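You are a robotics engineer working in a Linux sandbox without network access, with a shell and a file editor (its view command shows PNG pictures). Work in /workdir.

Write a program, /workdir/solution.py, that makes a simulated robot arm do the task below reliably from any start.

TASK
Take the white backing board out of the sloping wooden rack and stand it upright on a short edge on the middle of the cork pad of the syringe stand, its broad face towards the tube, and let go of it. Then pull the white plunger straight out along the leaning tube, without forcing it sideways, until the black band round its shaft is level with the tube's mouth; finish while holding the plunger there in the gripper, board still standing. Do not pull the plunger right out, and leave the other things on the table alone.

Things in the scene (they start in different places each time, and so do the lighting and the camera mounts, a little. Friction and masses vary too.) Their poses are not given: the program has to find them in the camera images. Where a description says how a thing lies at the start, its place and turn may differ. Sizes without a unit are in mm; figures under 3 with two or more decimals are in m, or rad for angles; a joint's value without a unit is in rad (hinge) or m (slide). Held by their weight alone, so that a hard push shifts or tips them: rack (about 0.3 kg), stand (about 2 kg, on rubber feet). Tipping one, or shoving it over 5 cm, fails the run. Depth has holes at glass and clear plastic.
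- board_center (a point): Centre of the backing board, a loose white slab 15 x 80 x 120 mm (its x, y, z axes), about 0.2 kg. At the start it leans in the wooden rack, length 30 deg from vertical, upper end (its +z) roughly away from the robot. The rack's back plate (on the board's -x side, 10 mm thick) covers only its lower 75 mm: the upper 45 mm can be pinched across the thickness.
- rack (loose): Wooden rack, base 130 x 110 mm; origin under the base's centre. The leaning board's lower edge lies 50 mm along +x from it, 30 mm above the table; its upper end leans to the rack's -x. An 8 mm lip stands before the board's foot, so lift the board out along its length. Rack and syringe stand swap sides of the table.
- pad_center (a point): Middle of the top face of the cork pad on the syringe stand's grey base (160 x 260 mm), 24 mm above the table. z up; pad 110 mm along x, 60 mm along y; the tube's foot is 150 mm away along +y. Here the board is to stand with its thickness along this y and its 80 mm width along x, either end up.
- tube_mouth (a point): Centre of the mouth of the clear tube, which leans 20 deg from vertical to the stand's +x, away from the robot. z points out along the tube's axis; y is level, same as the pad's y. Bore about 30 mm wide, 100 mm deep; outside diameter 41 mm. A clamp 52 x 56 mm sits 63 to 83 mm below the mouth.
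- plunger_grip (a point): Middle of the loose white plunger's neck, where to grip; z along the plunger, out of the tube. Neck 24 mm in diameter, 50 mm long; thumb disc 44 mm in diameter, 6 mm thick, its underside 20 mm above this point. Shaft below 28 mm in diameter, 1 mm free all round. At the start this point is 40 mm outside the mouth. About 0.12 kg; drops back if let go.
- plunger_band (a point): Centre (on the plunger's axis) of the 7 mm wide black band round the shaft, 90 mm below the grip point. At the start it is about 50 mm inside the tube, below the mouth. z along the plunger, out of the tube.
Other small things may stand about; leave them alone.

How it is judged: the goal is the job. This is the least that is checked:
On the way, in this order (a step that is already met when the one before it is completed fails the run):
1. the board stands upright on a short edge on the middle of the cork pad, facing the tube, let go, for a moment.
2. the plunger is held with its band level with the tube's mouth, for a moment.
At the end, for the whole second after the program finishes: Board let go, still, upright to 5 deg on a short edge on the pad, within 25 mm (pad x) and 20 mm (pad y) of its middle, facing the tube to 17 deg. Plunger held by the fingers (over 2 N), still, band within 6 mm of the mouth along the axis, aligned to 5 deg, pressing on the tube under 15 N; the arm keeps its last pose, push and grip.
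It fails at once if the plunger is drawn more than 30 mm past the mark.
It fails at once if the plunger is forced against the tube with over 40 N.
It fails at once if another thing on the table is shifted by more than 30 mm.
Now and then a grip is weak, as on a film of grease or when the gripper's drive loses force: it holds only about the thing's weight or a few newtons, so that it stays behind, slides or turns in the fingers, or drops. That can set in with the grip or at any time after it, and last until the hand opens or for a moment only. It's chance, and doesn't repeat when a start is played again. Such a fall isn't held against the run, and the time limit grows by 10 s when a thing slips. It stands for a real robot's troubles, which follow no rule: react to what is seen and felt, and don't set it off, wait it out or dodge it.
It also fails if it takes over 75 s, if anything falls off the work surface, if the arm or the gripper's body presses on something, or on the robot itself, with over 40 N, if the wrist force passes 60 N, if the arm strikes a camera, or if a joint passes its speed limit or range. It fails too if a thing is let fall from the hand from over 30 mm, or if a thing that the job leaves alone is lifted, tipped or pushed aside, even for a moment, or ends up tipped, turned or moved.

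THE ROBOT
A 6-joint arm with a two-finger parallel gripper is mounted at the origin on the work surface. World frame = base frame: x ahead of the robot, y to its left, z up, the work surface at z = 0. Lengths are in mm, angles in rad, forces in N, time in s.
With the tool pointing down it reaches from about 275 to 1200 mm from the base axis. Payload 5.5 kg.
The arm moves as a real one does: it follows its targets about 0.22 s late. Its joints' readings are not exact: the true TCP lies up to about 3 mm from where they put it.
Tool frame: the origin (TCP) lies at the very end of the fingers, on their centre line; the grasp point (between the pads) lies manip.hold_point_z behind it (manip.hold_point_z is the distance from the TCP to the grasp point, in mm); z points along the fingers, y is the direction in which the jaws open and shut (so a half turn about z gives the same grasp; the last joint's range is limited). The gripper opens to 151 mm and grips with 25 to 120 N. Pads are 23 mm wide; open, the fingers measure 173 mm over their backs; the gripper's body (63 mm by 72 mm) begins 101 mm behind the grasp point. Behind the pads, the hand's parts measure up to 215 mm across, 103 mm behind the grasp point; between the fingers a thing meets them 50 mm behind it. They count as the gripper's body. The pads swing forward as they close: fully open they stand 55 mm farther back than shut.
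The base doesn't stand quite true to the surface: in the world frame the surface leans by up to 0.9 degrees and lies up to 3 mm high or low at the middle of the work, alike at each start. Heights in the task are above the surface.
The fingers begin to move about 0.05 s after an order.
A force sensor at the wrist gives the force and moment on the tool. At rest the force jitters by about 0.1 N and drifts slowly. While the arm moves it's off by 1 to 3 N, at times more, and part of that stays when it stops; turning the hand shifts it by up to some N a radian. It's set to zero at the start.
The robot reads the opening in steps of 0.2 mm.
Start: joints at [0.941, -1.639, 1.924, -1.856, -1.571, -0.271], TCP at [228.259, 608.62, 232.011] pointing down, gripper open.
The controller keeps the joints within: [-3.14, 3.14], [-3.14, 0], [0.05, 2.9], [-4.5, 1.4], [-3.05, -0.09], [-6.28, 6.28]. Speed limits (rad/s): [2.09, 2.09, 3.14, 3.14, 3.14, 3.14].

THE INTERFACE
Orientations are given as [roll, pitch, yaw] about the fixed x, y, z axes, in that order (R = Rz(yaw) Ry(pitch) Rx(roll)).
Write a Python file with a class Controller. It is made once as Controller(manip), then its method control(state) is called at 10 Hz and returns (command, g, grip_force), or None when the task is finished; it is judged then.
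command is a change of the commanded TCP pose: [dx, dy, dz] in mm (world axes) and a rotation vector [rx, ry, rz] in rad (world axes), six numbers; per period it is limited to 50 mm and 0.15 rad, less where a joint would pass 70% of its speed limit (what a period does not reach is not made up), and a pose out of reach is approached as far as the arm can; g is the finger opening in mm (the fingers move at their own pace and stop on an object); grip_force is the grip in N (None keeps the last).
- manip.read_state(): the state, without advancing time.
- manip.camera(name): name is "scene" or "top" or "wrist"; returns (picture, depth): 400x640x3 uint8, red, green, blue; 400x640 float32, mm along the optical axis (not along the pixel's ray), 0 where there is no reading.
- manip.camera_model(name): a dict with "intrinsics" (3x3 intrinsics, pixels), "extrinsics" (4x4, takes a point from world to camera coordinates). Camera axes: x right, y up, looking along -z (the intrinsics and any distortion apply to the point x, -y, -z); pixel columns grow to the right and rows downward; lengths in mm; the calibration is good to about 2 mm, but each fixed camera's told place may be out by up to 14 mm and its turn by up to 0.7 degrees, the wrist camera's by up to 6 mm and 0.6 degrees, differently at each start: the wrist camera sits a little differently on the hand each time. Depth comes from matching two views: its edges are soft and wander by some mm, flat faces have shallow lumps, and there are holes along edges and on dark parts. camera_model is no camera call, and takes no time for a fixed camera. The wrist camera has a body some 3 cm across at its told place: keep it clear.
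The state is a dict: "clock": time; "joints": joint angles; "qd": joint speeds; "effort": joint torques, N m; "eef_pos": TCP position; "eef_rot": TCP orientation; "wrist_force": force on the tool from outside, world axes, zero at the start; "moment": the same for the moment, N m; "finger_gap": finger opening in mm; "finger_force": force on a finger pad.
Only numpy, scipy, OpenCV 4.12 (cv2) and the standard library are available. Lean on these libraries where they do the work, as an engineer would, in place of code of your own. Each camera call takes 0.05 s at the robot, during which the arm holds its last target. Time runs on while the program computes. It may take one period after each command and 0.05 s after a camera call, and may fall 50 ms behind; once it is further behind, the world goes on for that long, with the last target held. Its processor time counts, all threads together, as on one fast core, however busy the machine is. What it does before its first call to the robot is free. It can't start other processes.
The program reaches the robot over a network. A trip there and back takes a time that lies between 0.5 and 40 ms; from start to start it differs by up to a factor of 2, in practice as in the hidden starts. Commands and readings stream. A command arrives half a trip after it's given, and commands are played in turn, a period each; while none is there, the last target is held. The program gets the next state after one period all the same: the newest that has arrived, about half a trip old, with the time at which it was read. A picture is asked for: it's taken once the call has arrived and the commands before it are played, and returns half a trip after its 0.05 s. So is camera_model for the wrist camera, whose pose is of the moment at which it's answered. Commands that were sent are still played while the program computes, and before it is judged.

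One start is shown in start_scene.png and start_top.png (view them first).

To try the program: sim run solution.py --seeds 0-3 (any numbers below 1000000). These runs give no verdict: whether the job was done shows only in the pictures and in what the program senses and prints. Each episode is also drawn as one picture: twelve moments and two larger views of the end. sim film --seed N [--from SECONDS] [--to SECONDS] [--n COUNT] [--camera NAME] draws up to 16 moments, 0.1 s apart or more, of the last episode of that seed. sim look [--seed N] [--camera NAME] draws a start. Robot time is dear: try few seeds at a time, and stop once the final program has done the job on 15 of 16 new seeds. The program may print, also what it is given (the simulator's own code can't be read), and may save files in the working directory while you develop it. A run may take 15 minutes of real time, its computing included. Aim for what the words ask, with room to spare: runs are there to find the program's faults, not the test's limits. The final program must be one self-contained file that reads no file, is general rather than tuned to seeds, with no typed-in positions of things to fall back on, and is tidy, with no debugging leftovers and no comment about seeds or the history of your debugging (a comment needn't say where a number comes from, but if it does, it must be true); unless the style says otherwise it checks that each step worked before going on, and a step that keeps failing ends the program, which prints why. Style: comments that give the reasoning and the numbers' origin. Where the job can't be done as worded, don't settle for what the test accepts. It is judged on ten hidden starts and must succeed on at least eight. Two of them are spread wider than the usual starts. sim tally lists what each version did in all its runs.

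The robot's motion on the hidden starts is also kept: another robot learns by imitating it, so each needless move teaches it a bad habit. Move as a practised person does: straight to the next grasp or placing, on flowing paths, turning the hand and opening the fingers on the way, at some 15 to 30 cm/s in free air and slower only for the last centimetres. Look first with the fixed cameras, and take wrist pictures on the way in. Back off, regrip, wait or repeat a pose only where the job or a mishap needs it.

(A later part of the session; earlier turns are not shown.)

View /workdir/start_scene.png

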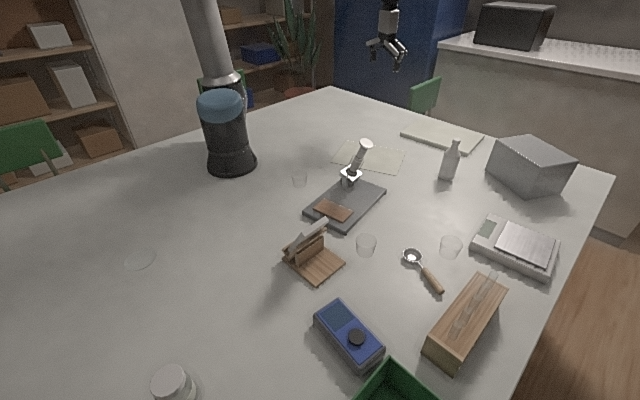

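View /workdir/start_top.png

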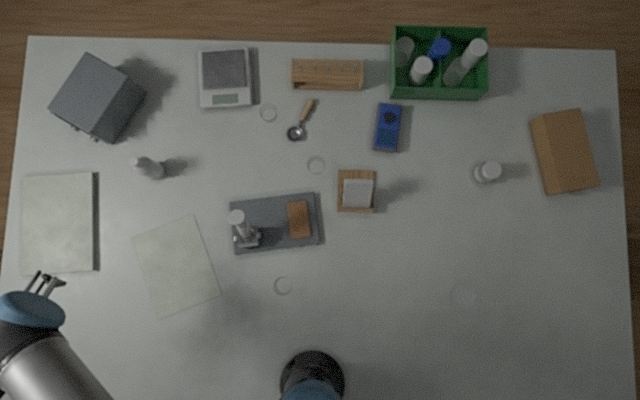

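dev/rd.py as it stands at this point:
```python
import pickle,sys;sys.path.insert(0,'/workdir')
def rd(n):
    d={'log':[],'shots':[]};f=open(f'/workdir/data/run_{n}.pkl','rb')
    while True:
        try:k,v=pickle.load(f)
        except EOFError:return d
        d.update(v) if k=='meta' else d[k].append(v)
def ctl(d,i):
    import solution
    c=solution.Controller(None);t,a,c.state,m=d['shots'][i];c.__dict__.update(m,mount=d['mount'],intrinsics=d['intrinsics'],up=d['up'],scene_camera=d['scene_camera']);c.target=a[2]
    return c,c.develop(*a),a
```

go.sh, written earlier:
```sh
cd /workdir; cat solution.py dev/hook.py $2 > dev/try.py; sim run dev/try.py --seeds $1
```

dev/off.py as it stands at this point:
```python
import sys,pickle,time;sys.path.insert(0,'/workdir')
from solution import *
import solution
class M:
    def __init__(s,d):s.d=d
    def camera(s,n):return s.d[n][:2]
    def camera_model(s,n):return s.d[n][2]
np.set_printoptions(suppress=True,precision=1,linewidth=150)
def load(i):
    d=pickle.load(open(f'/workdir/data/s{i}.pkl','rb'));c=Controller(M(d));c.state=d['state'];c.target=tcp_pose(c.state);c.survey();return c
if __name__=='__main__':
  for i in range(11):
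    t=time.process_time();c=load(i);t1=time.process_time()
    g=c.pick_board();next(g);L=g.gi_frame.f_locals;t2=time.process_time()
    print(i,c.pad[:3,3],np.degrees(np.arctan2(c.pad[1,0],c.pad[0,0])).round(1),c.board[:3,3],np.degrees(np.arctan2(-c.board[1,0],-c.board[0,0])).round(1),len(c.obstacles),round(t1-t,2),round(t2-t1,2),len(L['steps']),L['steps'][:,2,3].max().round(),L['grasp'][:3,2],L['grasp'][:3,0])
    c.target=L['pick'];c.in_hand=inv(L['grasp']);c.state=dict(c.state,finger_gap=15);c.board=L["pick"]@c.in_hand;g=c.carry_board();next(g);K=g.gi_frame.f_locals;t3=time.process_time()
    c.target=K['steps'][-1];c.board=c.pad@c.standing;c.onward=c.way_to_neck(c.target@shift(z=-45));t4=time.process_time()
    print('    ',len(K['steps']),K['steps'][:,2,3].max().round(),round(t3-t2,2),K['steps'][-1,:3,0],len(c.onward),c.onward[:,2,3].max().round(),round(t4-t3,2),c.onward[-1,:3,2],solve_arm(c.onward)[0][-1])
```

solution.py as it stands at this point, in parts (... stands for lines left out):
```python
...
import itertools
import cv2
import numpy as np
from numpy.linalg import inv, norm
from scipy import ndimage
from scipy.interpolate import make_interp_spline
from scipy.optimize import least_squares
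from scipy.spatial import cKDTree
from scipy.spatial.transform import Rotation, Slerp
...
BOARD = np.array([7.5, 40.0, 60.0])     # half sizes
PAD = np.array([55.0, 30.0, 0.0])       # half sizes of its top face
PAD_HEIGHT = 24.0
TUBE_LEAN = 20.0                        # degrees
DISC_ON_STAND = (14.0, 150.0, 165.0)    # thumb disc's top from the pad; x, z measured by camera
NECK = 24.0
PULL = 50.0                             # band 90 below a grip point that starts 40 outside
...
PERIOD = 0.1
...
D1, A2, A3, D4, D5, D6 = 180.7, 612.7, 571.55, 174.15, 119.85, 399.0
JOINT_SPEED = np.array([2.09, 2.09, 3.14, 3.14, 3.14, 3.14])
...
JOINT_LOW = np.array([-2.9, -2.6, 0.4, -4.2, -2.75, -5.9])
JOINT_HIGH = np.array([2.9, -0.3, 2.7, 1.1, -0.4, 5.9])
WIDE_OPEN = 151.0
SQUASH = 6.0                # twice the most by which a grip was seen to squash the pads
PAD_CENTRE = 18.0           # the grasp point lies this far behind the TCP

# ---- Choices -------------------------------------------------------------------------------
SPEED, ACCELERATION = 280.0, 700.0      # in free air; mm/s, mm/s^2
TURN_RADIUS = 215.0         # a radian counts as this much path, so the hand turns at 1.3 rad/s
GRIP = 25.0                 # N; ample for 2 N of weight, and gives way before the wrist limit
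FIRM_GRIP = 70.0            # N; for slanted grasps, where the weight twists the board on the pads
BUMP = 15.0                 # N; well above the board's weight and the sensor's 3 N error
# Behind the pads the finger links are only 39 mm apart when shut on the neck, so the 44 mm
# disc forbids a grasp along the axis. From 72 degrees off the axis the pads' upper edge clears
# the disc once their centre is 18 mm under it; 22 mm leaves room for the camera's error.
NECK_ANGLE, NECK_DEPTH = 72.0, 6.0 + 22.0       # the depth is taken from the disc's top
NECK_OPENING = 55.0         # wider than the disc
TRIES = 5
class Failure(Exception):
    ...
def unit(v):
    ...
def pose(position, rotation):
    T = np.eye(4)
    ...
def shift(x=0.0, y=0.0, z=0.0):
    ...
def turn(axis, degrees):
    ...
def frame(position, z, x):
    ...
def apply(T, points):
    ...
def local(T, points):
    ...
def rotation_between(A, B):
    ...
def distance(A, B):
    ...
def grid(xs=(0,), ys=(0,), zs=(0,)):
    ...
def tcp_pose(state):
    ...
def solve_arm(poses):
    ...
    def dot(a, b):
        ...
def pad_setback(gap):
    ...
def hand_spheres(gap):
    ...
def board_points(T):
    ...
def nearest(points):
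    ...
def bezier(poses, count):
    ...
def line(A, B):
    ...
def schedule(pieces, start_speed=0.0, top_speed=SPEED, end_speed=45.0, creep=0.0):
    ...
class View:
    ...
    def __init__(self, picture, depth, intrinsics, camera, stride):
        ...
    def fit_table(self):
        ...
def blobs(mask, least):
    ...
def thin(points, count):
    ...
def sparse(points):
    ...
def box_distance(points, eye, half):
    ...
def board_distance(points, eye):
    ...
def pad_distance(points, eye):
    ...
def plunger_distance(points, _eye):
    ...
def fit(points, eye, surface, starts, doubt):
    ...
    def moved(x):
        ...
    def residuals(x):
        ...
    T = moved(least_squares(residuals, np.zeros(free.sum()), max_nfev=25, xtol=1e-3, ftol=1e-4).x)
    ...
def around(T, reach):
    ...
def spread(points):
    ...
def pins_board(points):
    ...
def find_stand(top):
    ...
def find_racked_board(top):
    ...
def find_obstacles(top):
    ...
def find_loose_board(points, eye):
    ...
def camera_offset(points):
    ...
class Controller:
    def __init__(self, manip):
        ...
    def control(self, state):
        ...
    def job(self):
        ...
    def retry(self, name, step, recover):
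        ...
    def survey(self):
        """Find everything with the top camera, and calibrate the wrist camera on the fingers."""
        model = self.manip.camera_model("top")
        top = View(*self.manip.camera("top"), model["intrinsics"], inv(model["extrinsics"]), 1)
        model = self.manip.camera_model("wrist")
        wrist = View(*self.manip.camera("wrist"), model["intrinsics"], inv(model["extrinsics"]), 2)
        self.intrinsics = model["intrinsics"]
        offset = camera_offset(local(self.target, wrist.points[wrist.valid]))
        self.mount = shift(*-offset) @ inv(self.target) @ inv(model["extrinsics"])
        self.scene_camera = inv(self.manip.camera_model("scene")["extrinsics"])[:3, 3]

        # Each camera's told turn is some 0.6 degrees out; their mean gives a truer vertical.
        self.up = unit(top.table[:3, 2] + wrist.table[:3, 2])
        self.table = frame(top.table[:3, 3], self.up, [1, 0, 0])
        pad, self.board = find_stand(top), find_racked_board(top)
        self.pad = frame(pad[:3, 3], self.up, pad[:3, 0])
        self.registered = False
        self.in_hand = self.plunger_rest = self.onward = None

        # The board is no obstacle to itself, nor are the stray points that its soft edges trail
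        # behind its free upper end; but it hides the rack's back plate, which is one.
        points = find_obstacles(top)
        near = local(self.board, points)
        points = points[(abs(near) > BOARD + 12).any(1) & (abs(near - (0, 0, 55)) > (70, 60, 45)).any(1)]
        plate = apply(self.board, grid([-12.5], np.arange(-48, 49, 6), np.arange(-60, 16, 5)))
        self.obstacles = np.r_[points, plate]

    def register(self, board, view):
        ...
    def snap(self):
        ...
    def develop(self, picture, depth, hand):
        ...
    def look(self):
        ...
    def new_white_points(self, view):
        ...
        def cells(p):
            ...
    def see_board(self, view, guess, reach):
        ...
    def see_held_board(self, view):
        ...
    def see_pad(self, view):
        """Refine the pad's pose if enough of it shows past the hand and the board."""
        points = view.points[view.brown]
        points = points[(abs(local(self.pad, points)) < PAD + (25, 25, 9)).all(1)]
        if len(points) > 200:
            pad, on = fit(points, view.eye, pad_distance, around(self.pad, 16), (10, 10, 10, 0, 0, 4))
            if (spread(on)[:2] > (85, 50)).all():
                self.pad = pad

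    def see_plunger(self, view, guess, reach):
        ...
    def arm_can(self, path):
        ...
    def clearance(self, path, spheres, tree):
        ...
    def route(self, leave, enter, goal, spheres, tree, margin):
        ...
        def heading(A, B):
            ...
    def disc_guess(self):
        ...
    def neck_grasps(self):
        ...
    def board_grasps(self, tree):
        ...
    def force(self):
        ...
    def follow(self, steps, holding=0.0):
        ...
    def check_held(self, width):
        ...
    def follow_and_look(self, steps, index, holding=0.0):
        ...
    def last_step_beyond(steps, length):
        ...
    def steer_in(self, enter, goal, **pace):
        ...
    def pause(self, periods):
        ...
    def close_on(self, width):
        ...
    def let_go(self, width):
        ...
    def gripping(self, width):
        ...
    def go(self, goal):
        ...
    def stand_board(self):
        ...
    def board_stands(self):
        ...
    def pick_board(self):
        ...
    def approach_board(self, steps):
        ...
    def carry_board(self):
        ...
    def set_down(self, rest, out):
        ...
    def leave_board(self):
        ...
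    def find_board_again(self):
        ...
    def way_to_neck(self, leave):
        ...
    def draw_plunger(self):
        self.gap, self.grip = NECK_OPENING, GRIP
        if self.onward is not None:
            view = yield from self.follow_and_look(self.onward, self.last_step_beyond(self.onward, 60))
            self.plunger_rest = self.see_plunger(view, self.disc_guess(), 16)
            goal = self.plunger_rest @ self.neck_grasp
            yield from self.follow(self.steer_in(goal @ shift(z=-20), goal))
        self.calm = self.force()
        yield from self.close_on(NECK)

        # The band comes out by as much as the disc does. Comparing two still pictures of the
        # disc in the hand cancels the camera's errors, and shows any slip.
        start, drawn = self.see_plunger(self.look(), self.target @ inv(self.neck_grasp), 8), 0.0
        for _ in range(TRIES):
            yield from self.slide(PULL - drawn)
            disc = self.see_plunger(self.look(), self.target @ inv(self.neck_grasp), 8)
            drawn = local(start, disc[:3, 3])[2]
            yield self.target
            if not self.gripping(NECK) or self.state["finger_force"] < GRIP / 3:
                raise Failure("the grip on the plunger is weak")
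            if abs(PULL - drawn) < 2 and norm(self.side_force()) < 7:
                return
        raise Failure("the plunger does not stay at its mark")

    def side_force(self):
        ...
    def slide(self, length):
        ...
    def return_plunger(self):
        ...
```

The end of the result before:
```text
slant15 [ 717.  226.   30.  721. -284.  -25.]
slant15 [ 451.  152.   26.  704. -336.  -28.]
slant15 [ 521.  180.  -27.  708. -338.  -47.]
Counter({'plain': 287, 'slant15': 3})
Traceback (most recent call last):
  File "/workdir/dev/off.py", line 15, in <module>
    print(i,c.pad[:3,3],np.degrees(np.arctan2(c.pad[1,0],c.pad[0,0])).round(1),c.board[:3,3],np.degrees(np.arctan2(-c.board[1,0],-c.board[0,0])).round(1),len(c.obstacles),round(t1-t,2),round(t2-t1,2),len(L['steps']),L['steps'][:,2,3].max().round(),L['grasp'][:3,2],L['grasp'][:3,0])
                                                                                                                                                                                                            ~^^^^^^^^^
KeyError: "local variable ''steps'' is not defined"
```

```bash
cd /workdir; sed -i "s/len(L\['steps'\]),L\['steps'\]\[:,2,3\].max().round(),//" dev/off.py; OMP_NUM_THREADS=1 python3 dev/off.py | grep -v '^ '; sh dev/go.sh 15-20 dev/drop.py | grep -v 'drawn\|disc\|peaks.*: 1.\.'
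```

```text
0 [640.6 105.3  27.7] 6.7 [ 448.5 -258.7   88.2] -46.4 18774 0.11 0.03 [-0.  0. -1.] [-0. -1.  0.]
1 [578.2 234.4  32. ] -15.0 [ 599.6 -259.5   93. ] 0.8 19134 0.11 0.03 [-0.  0. -1.] [-0. -1.  0.]
2 [ 504.6 -355.9   18.5] -2.4 [607.9 131.6  72.5] -9.3 18848 0.08 0.03 [-0.  0. -1.] [-0. -1.  0.]
3 [645.2 130.8   7.3] 14.1 [ 592.6 -118.6   66. ] 29.3 18811 0.09 0.03 [-0.  0. -1.] [-0. -1.  0.]
4 [631.2 112.5  27.3] -6.6 [ 475.3 -237.3   90.8] -19.6 18773 0.11 0.03 [-0.  0. -1.] [-0. -1.  0.]
5 [ 464.3 -303.9   25.1] -16.5 [398.2 187.   74.6] 6.9 18470 0.11 0.03 [-0.  0. -1.] [-0. -1.  0.]
6 [ 568.9 -242.    24.7] 11.8 [544.4 181.9  74.1] -16.7 18758 0.11 0.03 [-0.  0. -1.] [-0. -1.  0.]
7 [614.6  40.3  31.4] -4.9 [ 528.6 -160.5   88.8] 4.5 18780 0.08 0.02 [-0.  0. -1.] [-0. -1.  0.]
8 [ 563.7 -182.2   30.2] 13.4 [517.5 188.4  79. ] -3.0 18653 0.08 0.02 [-0.  0. -1.] [-0. -1.  0.]
9 [ 485.5 -354.7   33.6] -10.4 [640.8 257.9  80.2] -41.8 18620 0.1 0.02 [-0.  0. -1.] [-0. -1.  0.]
10 [ 464.2 -303.    25. ] -16.6 [399.2 187.   75.6] 8.4 18697 0.12 0.03 [-0.  0. -1.] [-0. -1.  0.]
seed 15: ran (21.17 s, 0.16 s of it while the program computed)
  printed:
      [0.0] 60_22 pad [601.6 217.1  26.9] board [ 511.3 -113.3   85.5] mount [  91.1   -7.1 -220.3] up [17.7 13.7]
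      [3.5] board [-1.2  3.3  1.2 -0.5 -0.2 -2.1] dist 149.1
      [4.8] drop at 6.2
      [5.5] held [ 0.   0.7 -1.1 -0.3  0.   0. ]
    6.7 s, standing the board: it slipped out of the fingers
      [8.4] pad [ 0.  -1.2  2.3  0.   0.   0.2] h 24.2
       loose 270 (array([476.,  95.,  43.]), array([-0.05,  1.  ,  0.01]))
      [9.7] board [ 3.   1.9 -5.2  0.   0.5  1.5] dist 197.7
      [11.7] held [ 0.  -3.4  1.2 -0.6 -0.   0. ]
      [13.2] pad [ 0. -0.  0.  0.  0. -0.] h 27.3
      [13.2] held [ 0.   0.2  0.  -0.2 -0.   0. ]
      [16.2] board [ 0.1  1.4  4.4 -0.5 -1.2  1.1] dist 74.1
    Done: the board stands on the pad and the plunger is held at its band.
seed 16: ran (17.62 s, 0.1 s of it while the program computed)
  printed:
      [0.0] 53_-36 pad [ 529.2 -356.5   34.7] board [598.5 264.3  77.2] mount [  95.2  -11.6 -220.6] up [10.1 18.6]
      [2.7] board [-7.3 -8.1  6.6  0.7 -0.6  1.3] dist 134.7
      [4.0] drop at 5.0
    4.7 s, standing the board: it slipped out of the fingers
      [5.2] board [ 0.5 -0.8  0.3 -0.  -1.9  0.2] dist 96.4
      [7.3] held [-0.   0.2 -0.9  0.  -0.  -0. ]
      [10.1] pad [-0.6  0.  -5.   0.   0.  -0. ] h 24.4
      [10.1] held [-0.  -0.  -0.  -0.1 -0.  -0. ]
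      [12.4] board [-2.4 -0.3  2.5 -0.5 -1.5 -0. ] dist 75.8
    Done: the board stands on the pad and the plunger is held at its band.
seed 17: ran (25.91 s, 0.23 s of it while the program computed)
  printed:
      [0.0] 41_10 pad [410.3 101.2  21.8] board [ 551.1 -336.3   77.2] mount [  88.6  -11.6 -220.1] up [11.7 11.5]
      [4.4] board [-14.3   1.8  18.9  -0.9  -0.   -1.9] dist 131.1
      [5.6] drop at 8.3
      [6.3] held [ 0.   0.1 -1.   0.2  0.  -0. ]
      [8.4] pad [-0.3 -2.8  2.5 -0.  -0.  -0.3] h 24.1
      [8.4] held [ 0.   0.  -0.1 -0.1 -0.   0. ]
    8.8 s, standing the board: it slipped out of the fingers
      [10.8] pad [-0.  -1.5  0.1 -0.  -0.  -0. ] h 24.2
       loose 1132 (array([450., 158.,  31.]), array([ 1.  ,  0.01, -0.07]))
      [12.5] board [ 2.5  3.  -1.8 -0.2  0.2  0.1] dist 152.9
      [14.4] held [-4.1  0.   2.3 -0.  -0.3 -0. ]
      [16.9] pad [-2.  -1.3  1.4  0.   0.   0.2] h 24.6
      [16.9] held [ 0.3 -0.   0.2 -0.   0.6  0. ]
      [19.9] board [ 1.3  0.4  1.  -0.4 -0.4  0.4] dist 72.2
    Done: the board stands on the pad and the plunger is held at its band.
seed 18: ran (20.4 s, 0.22 s of it while the program computed)
  printed:
      [0.0] 66_-18 pad [ 655.  -176.4   15.2] board [548.7 208.9  70.2] mount [  95.8  -13.4 -220.2] up [10.4  9.5]
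      [2.8] board [ 3.9  7.8  9.1 -0.7 -0.3 -1.7] dist 130.5
      [4.1] drop at 6.1
      [4.8] held [ 0.  -1.3 -0.4  0.2 -0.  -0. ]
    6.6 s, standing the board: it slipped out of the fingers
      [8.4] pad [-0. -0.  0. -0. -0. -0.] h 24.2
       loose 1166 (array([ 635., -103.,   61.]), array([ 0.8 , -0.01,  0.6 ]))
      [10.2] board [ 1.3  0.6 -1.3  0.  -0.1 -0. ] dist 154.7
      [12.2] held [-1.1  0.  -1.7 -0.   0.   0. ]
      [13.1] pad [-0.  0.  0. -0. -0. -0.] h 24.0
      [13.1] held [ 0.2  0.  -0.1 -0.  -0.2 -0. ]
      [15.8] board [ 1.2  0.8  0.7 -0.2  0.5 -0.4] dist 71.1
    Done: the board stands on the pad and the plunger is held at its band.
seed 19: ran (20.3 s, 0.17 s of it while the program computed)
  peaks (forces smoothed over 0.04 s; joint_speed as a share of its limit): {'wrist_N': 30.87, 'joint_speed': 0.54}
  printed:
      [0.0] 48_-37 pad [ 478.7 -370.1   22.3] board [506.6 257.4  72.5] mount [  94.4   -9.5 -224.2] up [8.6 8. ]
      [2.5] board [ 7.8 13.4  4.1 -1.6 -0.3 -3.1] dist 140.7
      [3.8] drop at 5.3
      [4.4] held [-0.  -0.2  0.   0.1  0.   0. ]
    5.8 s, standing the board: it slipped out of the fingers
      [7.4] pad [ 0. -0.  0.  0. -0.  0.] h 25.3
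       loose 763 (array([294., -42.,   9.]), array([ 1.  , -0.01,  0.  ]))
      [9.1] board [ 0.7 -5.3  3.5 -0.6  0.3 -0. ] dist 179.4
      [10.9] held [-0.5  0.   2.   0.  -0.4  0. ]
      [12.8] pad [ 0. -0.  0.  0. -0.  0.] h 23.1
      [12.8] held [ 0.2  0.  -0.  -0.   0.2  0. ]
      [15.4] board [ 0.6 -1.9 -2.7 -0.3 -0.6  0.9] dist 72.0
    Done: the board stands on the pad and the plunger is held at its band.
seed 20: ran (21.47 s, 0.26 s of it while the program computed)
  peaks (forces smoothed over 0.04 s; joint_speed as a share of its limit): {'wrist_N': 24.97, 'joint_speed': 0.47}
  printed:
      [0.0] 57_-41 pad [ 567.  -411.3   46.5] board [407.5 135.3  93.2] mount [  91.8  -12.8 -221.4] up [15.9 19.7]
      [2.6] board [ -6.4 -10.6  -7.1  -0.3  -0.7   0.5] dist 154.9
      [4.0] drop at 5.8
      [4.6] held [-0.  -0.8 -0.8  0.1 -0.   0. ]
    6.3 s, standing the board: it slipped out of the fingers
      [7.8] pad [-6.3  2.8 -4.8  0.  -0.  -0.6] h 24.3
       loose 786 (array([ 336., -274.,   15.]), array([ 1.  , -0.  ,  0.02]))
      [9.5] board [-0.7 -1.8 -1.7 -0.4  0.  -0.2] dist 193.8
      [11.4] held [-2.8 -0.   0.9 -0.  -0.5 -0. ]
      [13.2] pad [ 0.  0. -0.  0.  0. -0.] h 25.7
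      [13.2] held [ 0.4  0.   0.1 -0.   0.7 -0. ]
      [16.4] board [ 2.8 -0.6  1.6  0.1 -0.7  0.6] dist 81.5
    Done: the board stands on the pad and the plunger is held at its band.
6 run
```

```bash
cd /workdir; cat > dev/peaks.py <<'E'
from rd import *
import numpy as np
for n in sys.argv[1:]:
    d=rd(n);print(n,[(round(s['clock'],1),np.round(s['wrist_force']).tolist(),round(s['finger_gap'])) for s,*_ in d['log'] if np.linalg.norm(s['wrist_force'])>14])
E
python3 dev/peaks.py 48_-37 57_-41 66_-18 41_10 60_22; python3 -c "
import cv2,glob,numpy as np,os
f=[max(glob.glob(f'pics/film_*_{s}.png'),key=os.path.getmtime) for s in (18,19,20,17)]
i=[cv2.imread(x) for x in f];cv2.imwrite('pics/a.png',np.vstack([np.hstack(i[:2]),np.hstack(i[2:])]))"
```

View /workdir/pics/a.png

```text
48_-37 [(10.2, [2.0, 7.0, 14.0], 79), (10.3, [-1.0, 6.0, 28.0], 77), (10.4, [-1.0, 7.0, 30.0], 77), (10.5, [-0.0, 6.0, 26.0], 77), (14.0, [-0.0, -1.0, 19.0], 77), (14.1, [-1.0, -1.0, 29.0], 77)]
57_-41 [(10.7, [0.0, 4.0, 22.0], 77), (10.8, [1.0, 5.0, 24.0], 77), (10.9, [1.0, 4.0, 20.0], 77)]
66_-18 [(4.0, [-3.0, 1.0, 15.0], 16), (11.5, [-4.0, 6.0, 12.0], 77), (14.5, [-2.0, -1.0, 15.0], 77)]
41_10 [(5.5, [0.0, 1.0, 18.0], 15), (13.7, [-6.0, -1.0, 19.0], 77), (13.8, [-6.0, -1.0, 19.0], 77), (13.9, [-5.0, -1.0, 16.0], 77), (18.6, [-2.0, -1.0, 19.0], 77)]
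60_22 [(10.8, [4.0, -2.0, 15.0], 15)]
```

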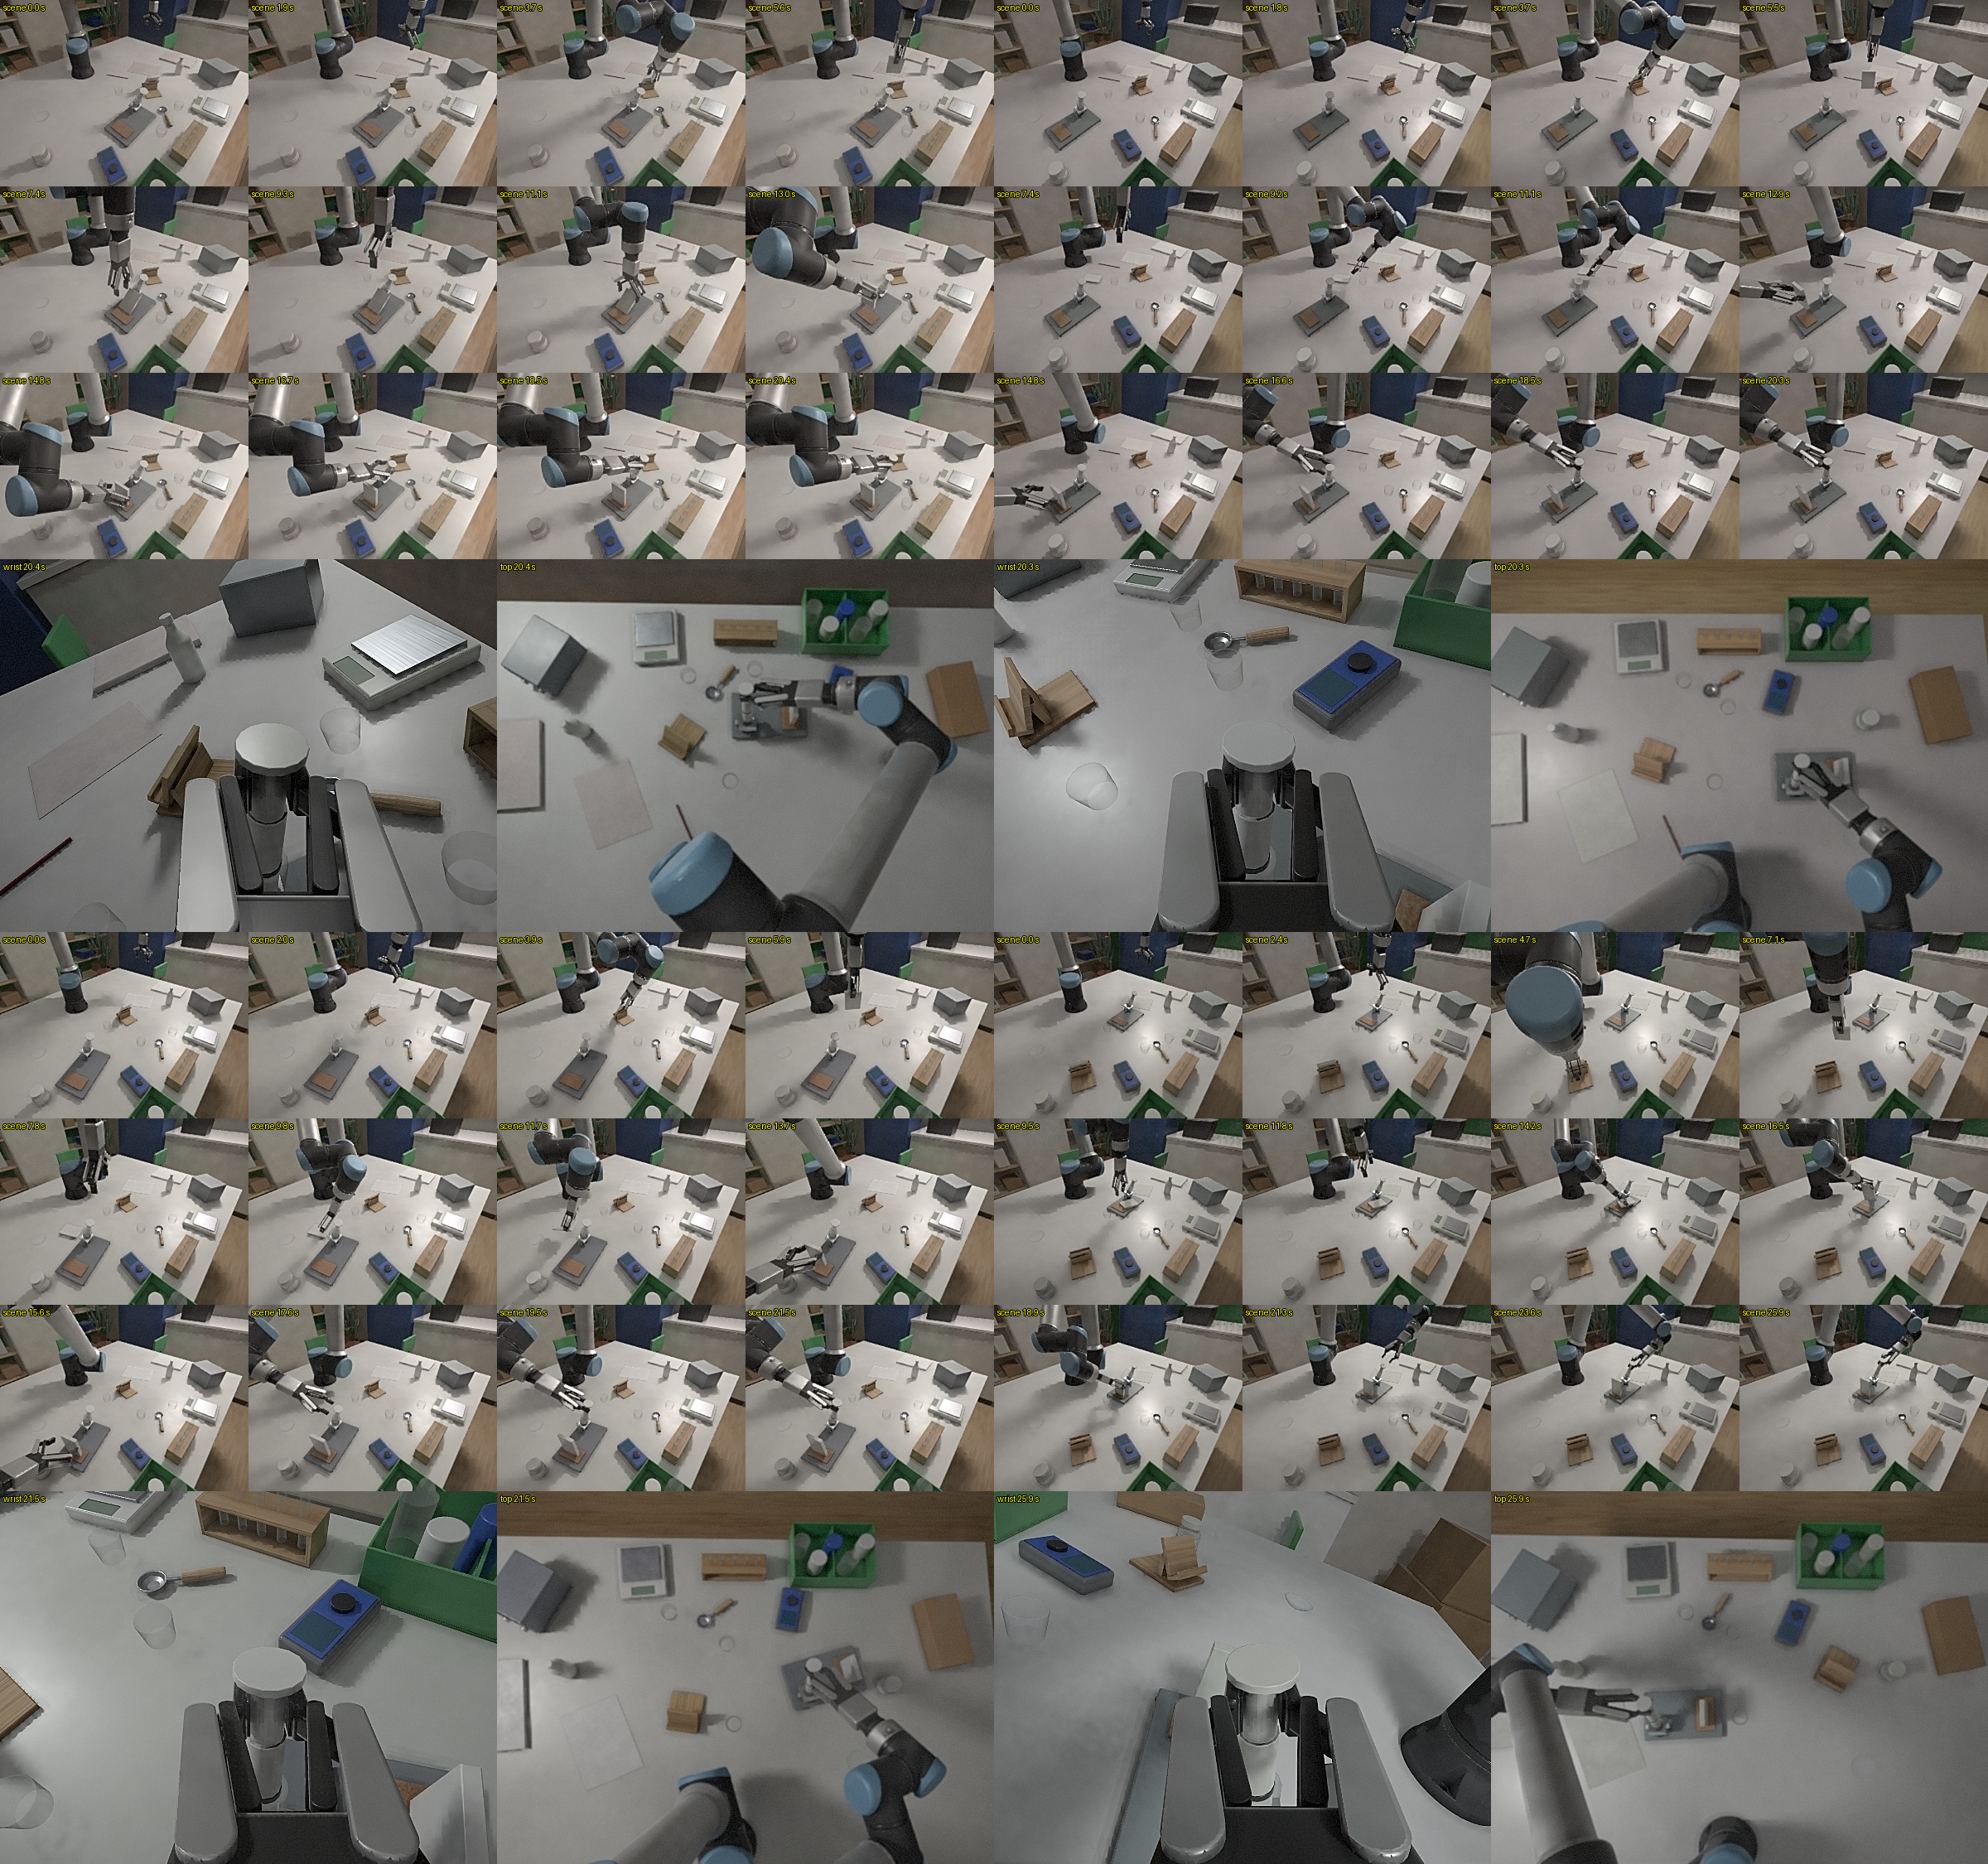

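```bash
cd /workdir; python3 - <<'E'
s=open('solution.py').read()
def rep(a,b):
    global s
    assert s.count(a)==1,(s.count(a),a);s=s.replace(a,b)
rep("FIRM_GRIP = 70.0","FIRM_GRIP = 50.0")
rep('''        """Refine the pad's pose if enough of it shows past the hand and the board."""
''','''        """Refine the pad's pose if enough of it shows past the hand and the board; if not, the
        table around it still gives its height."""
        rise = PAD_HEIGHT - local(view.table, self.pad[:3, 3])[2]
        if abs(rise) < 8:
            self.pad = self.pad @ shift(z=rise)
''')
open('solution.py','w').write(s)
E
cat > dev/inj.py <<'E'
_c=Controller.control
def _ctl(s,st):
    mode={'1':0,'2':1}
    if getattr(s,'plunger_rest',None) is not None and not hasattr(s,'wk'):
        if s.gap==0 and st['finger_force']>15: s.wk=1
    if getattr(s,'wk',0)==1:
        if s.gap>0: s.wk=2
        else: st=dict(st,finger_force=4.)
    r=_c(s,st)
    if r is None: return r
    if s.in_hand is not None and st['finger_force']>15 and not hasattr(s,'t0'): s.t0=st['clock']+0.25
    if hasattr(s,'t0') and 0<st['clock']-s.t0<.2: r=(r[0],16,r[2])
    if hasattr(s,'t1') and 0.05<st['clock']-s.t1<.15: r=(r[0],14.8,r[2])
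    return r
Controller.control=_ctl
_p=Controller.see_pad
def _sp(s,v):
    _p(s,v)
    if not hasattr(s,'t1'): s.t1=s.state['clock']
Controller.see_pad=_sp
E
sh dev/go.sh 21-23 dev/inj.py | grep -v 'drawn'
```

```text
seed 21: ran (23.21 s, 0.1 s of it while the program computed)
  peaks (forces smoothed over 0.04 s; joint_speed as a share of its limit): {'wrist_N': 17.32, 'joint_speed': 0.52}
  printed:
      [0.0] 55_-25 pad [ 550.  -252.3   32.2] board [552.1 348.2  86.8] mount [  90.7  -12.9 -222.5] up [4.  9.2]
      [2.4] board [-3.2 16.9 -8.7  0.7 -0.5  0.1] dist 148.8
      [4.4] held [-0.  -0.  -5.9  0.5 -0.  -0. ]
    4.6 s, standing the board: it slipped out of the fingers
      [5.1] board [-1.2 -1.4  0.8 -0.3 -0.5  0.4] dist 157.8
      [7.3] held [-0.   0.3 -0.6  0.6 -0.  -0. ]
      [9.9] pad [0.5 1.5 1.5 0.  0.  0.1] h 24.4
      [9.9] held [-0.   0.2 -0.1  0.2  0.   0. ]
    10.3 s, standing the board: the grip faltered
      [11.0] held [ 0.  -0.1 -0.1 -0.1 -0.  -0. ]
      [13.9] board [-1.3 -0.4  0.6  0.3 -0.8  0.5] dist 92.8
      [15.1] disc [2.3 0.1 2.9] on stand [ 17.1 150.1 166.9] in hand [ 40.5 -12.5  72.4]
      [16.2] disc [ 1.   1.1 -0.7] on stand [ 17.8 150.7 166.2] in hand [ 26.3   0.9 -25.8]
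      [17.7] disc [ 1.   1.4 -1.7] on stand [ 34.1 150.7 212.4] in hand [ 26.2   0.8 -25.8]
    17.8 s, drawing the plunger: the grip on the plunger is weak
      [20.1] disc [ 0.7  1.  -0.6] on stand [ 17.5 150.5 166.3] in hand [ 26.1   0.7 -26.3]
      [21.6] disc [ 1.   0.7 -1.7] on stand [ 34.3 150.3 212.3] in hand [ 26.    0.9 -26.4]
    Done: the board stands on the pad and the plunger is held at its band.
seed 22: ran (23.62 s, 0.08 s of it while the program computed)
  peaks (forces smoothed over 0.04 s; joint_speed as a share of its limit): {'wrist_N': 12.0, 'joint_speed': 0.51}
  printed:
      [0.0] 57_-32 pad [ 567.  -321.8   33. ] board [629.9 236.4  85.7] mount [  94.8  -13.1 -225.6] up [8.4 9.7]
      [2.7] board [-8.8 -4.9 -4.2  0.6 -0.8  2.1] dist 155.9
      [4.8] held [ -0.   -1.2 -30.2   0.4   0.   -0. ]
    5.5 s, standing the board: it slipped out of the fingers
      [6.3] board [-0.8 -1.2  1.3  0.4 -0.6  0.5] dist 75.6
      [8.2] held [-0.   0.8 -0.9  0.3  0.   0. ]
      [10.7] pad [ 7.4 -3.5  1.6  0.  -0.   0.4] h 24.3
      [10.7] held [-0.  -0.2 -0.  -0.2  0.   0. ]
    11.1 s, standing the board: the grip faltered
      [11.8] held [ 0.   0.1 -0.1  0.1  0.   0. ]
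      [14.5] board [-1.3  0.   0.1 -0.5 -0.6  0.3] dist 76.1
      [15.5] disc [-4.3 -1.8  1.9] on stand [ 10.7 148.2 168.3] in hand [ 38.7 -25.1  59.9]
      [16.6] disc [ 1.4  0.1 -1. ] on stand [ 11.2 148.  167.2] in hand [ 25.9   0.6 -25.8]
      [18.1] disc [ 1.5  0.3 -1.9] on stand [ 27.8 148.3 213.4] in hand [ 26.    0.6 -25.9]
    18.2 s, drawing the plunger: the grip on the plunger is weak
      [20.5] disc [ 0.8 -0.2 -1. ] on stand [ 10.7 147.7 167.4] in hand [ 25.6   0.6 -26.7]
      [22.0] disc [ 0.8 -0.3 -2.1] on stand [ 27.4 147.7 213.4] in hand [ 25.5   0.8 -26.7]
    Done: the board stands on the pad and the plunger is held at its band.
seed 23: ran (25.78 s, 0.12 s of it while the program computed)
  peaks (forces smoothed over 0.04 s; joint_speed as a share of its limit): {'wrist_N': 10.96, 'joint_speed': 0.54}
  printed:
      [0.0] 58_17 pad [575.2 167.5  21.5] board [ 467.7 -194.2   81. ] mount [  93.5  -13.2 -219.2] up [ 9.8 16. ]
      [3.9] board [ 1.2 -7.8  5.1  1.5 -0.1  1.9] dist 135.6
      [6.0] held [ -0.   -0.7 -26.2  -0.1   0.    0. ]
    8.0 s, standing the board: the board slid in the fingers
      [9.0] board [-0.7  0.2  0.5 -0.2 -0.6  0. ] dist 73.5
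      [11.1] held [ 0.  -0.  -1.3  0.3 -0.   0. ]
      [12.8] pad [-9.3 -1.9  2.3  0.   0.   0.2] h 24.2
      [12.8] held [-0.  -0.1  0.   0.1  0.   0. ]
    13.2 s, standing the board: the grip faltered
      [13.9] held [ 0.  -0.1 -0.1 -0.1  0.  -0. ]
      [16.6] board [ 0.   0.2  1.  -0.1 -0.5  0.2] dist 76.1
      [17.6] disc [-0.4  1.  -0.4] on stand [ 13.5 151.  164.8] in hand [ 31.2 -26.4  58.1]
      [18.7] disc [ 2.7  0.5 -0.2] on stand [ 15.5 151.4 164. ] in hand [ 27.1   0.3 -24.6]
      [20.2] disc [ 2.8  0.2 -1.3] on stand [ 32.1 151.1 210. ] in hand [ 27.    0.5 -24.8]
    20.4 s, drawing the plunger: the grip on the plunger is weak
      [22.7] disc [ 1.7 -0.1 -0.2] on stand [ 14.6 150.8 164.4] in hand [ 26.7   0.6 -25.9]
      [24.1] disc [ 1.6 -0.3 -1.4] on stand [ 31.2 150.6 210.3] in hand [ 26.6   0.7 -26. ]
    Done: the board stands on the pad and the plunger is held at its band.
3 run
```

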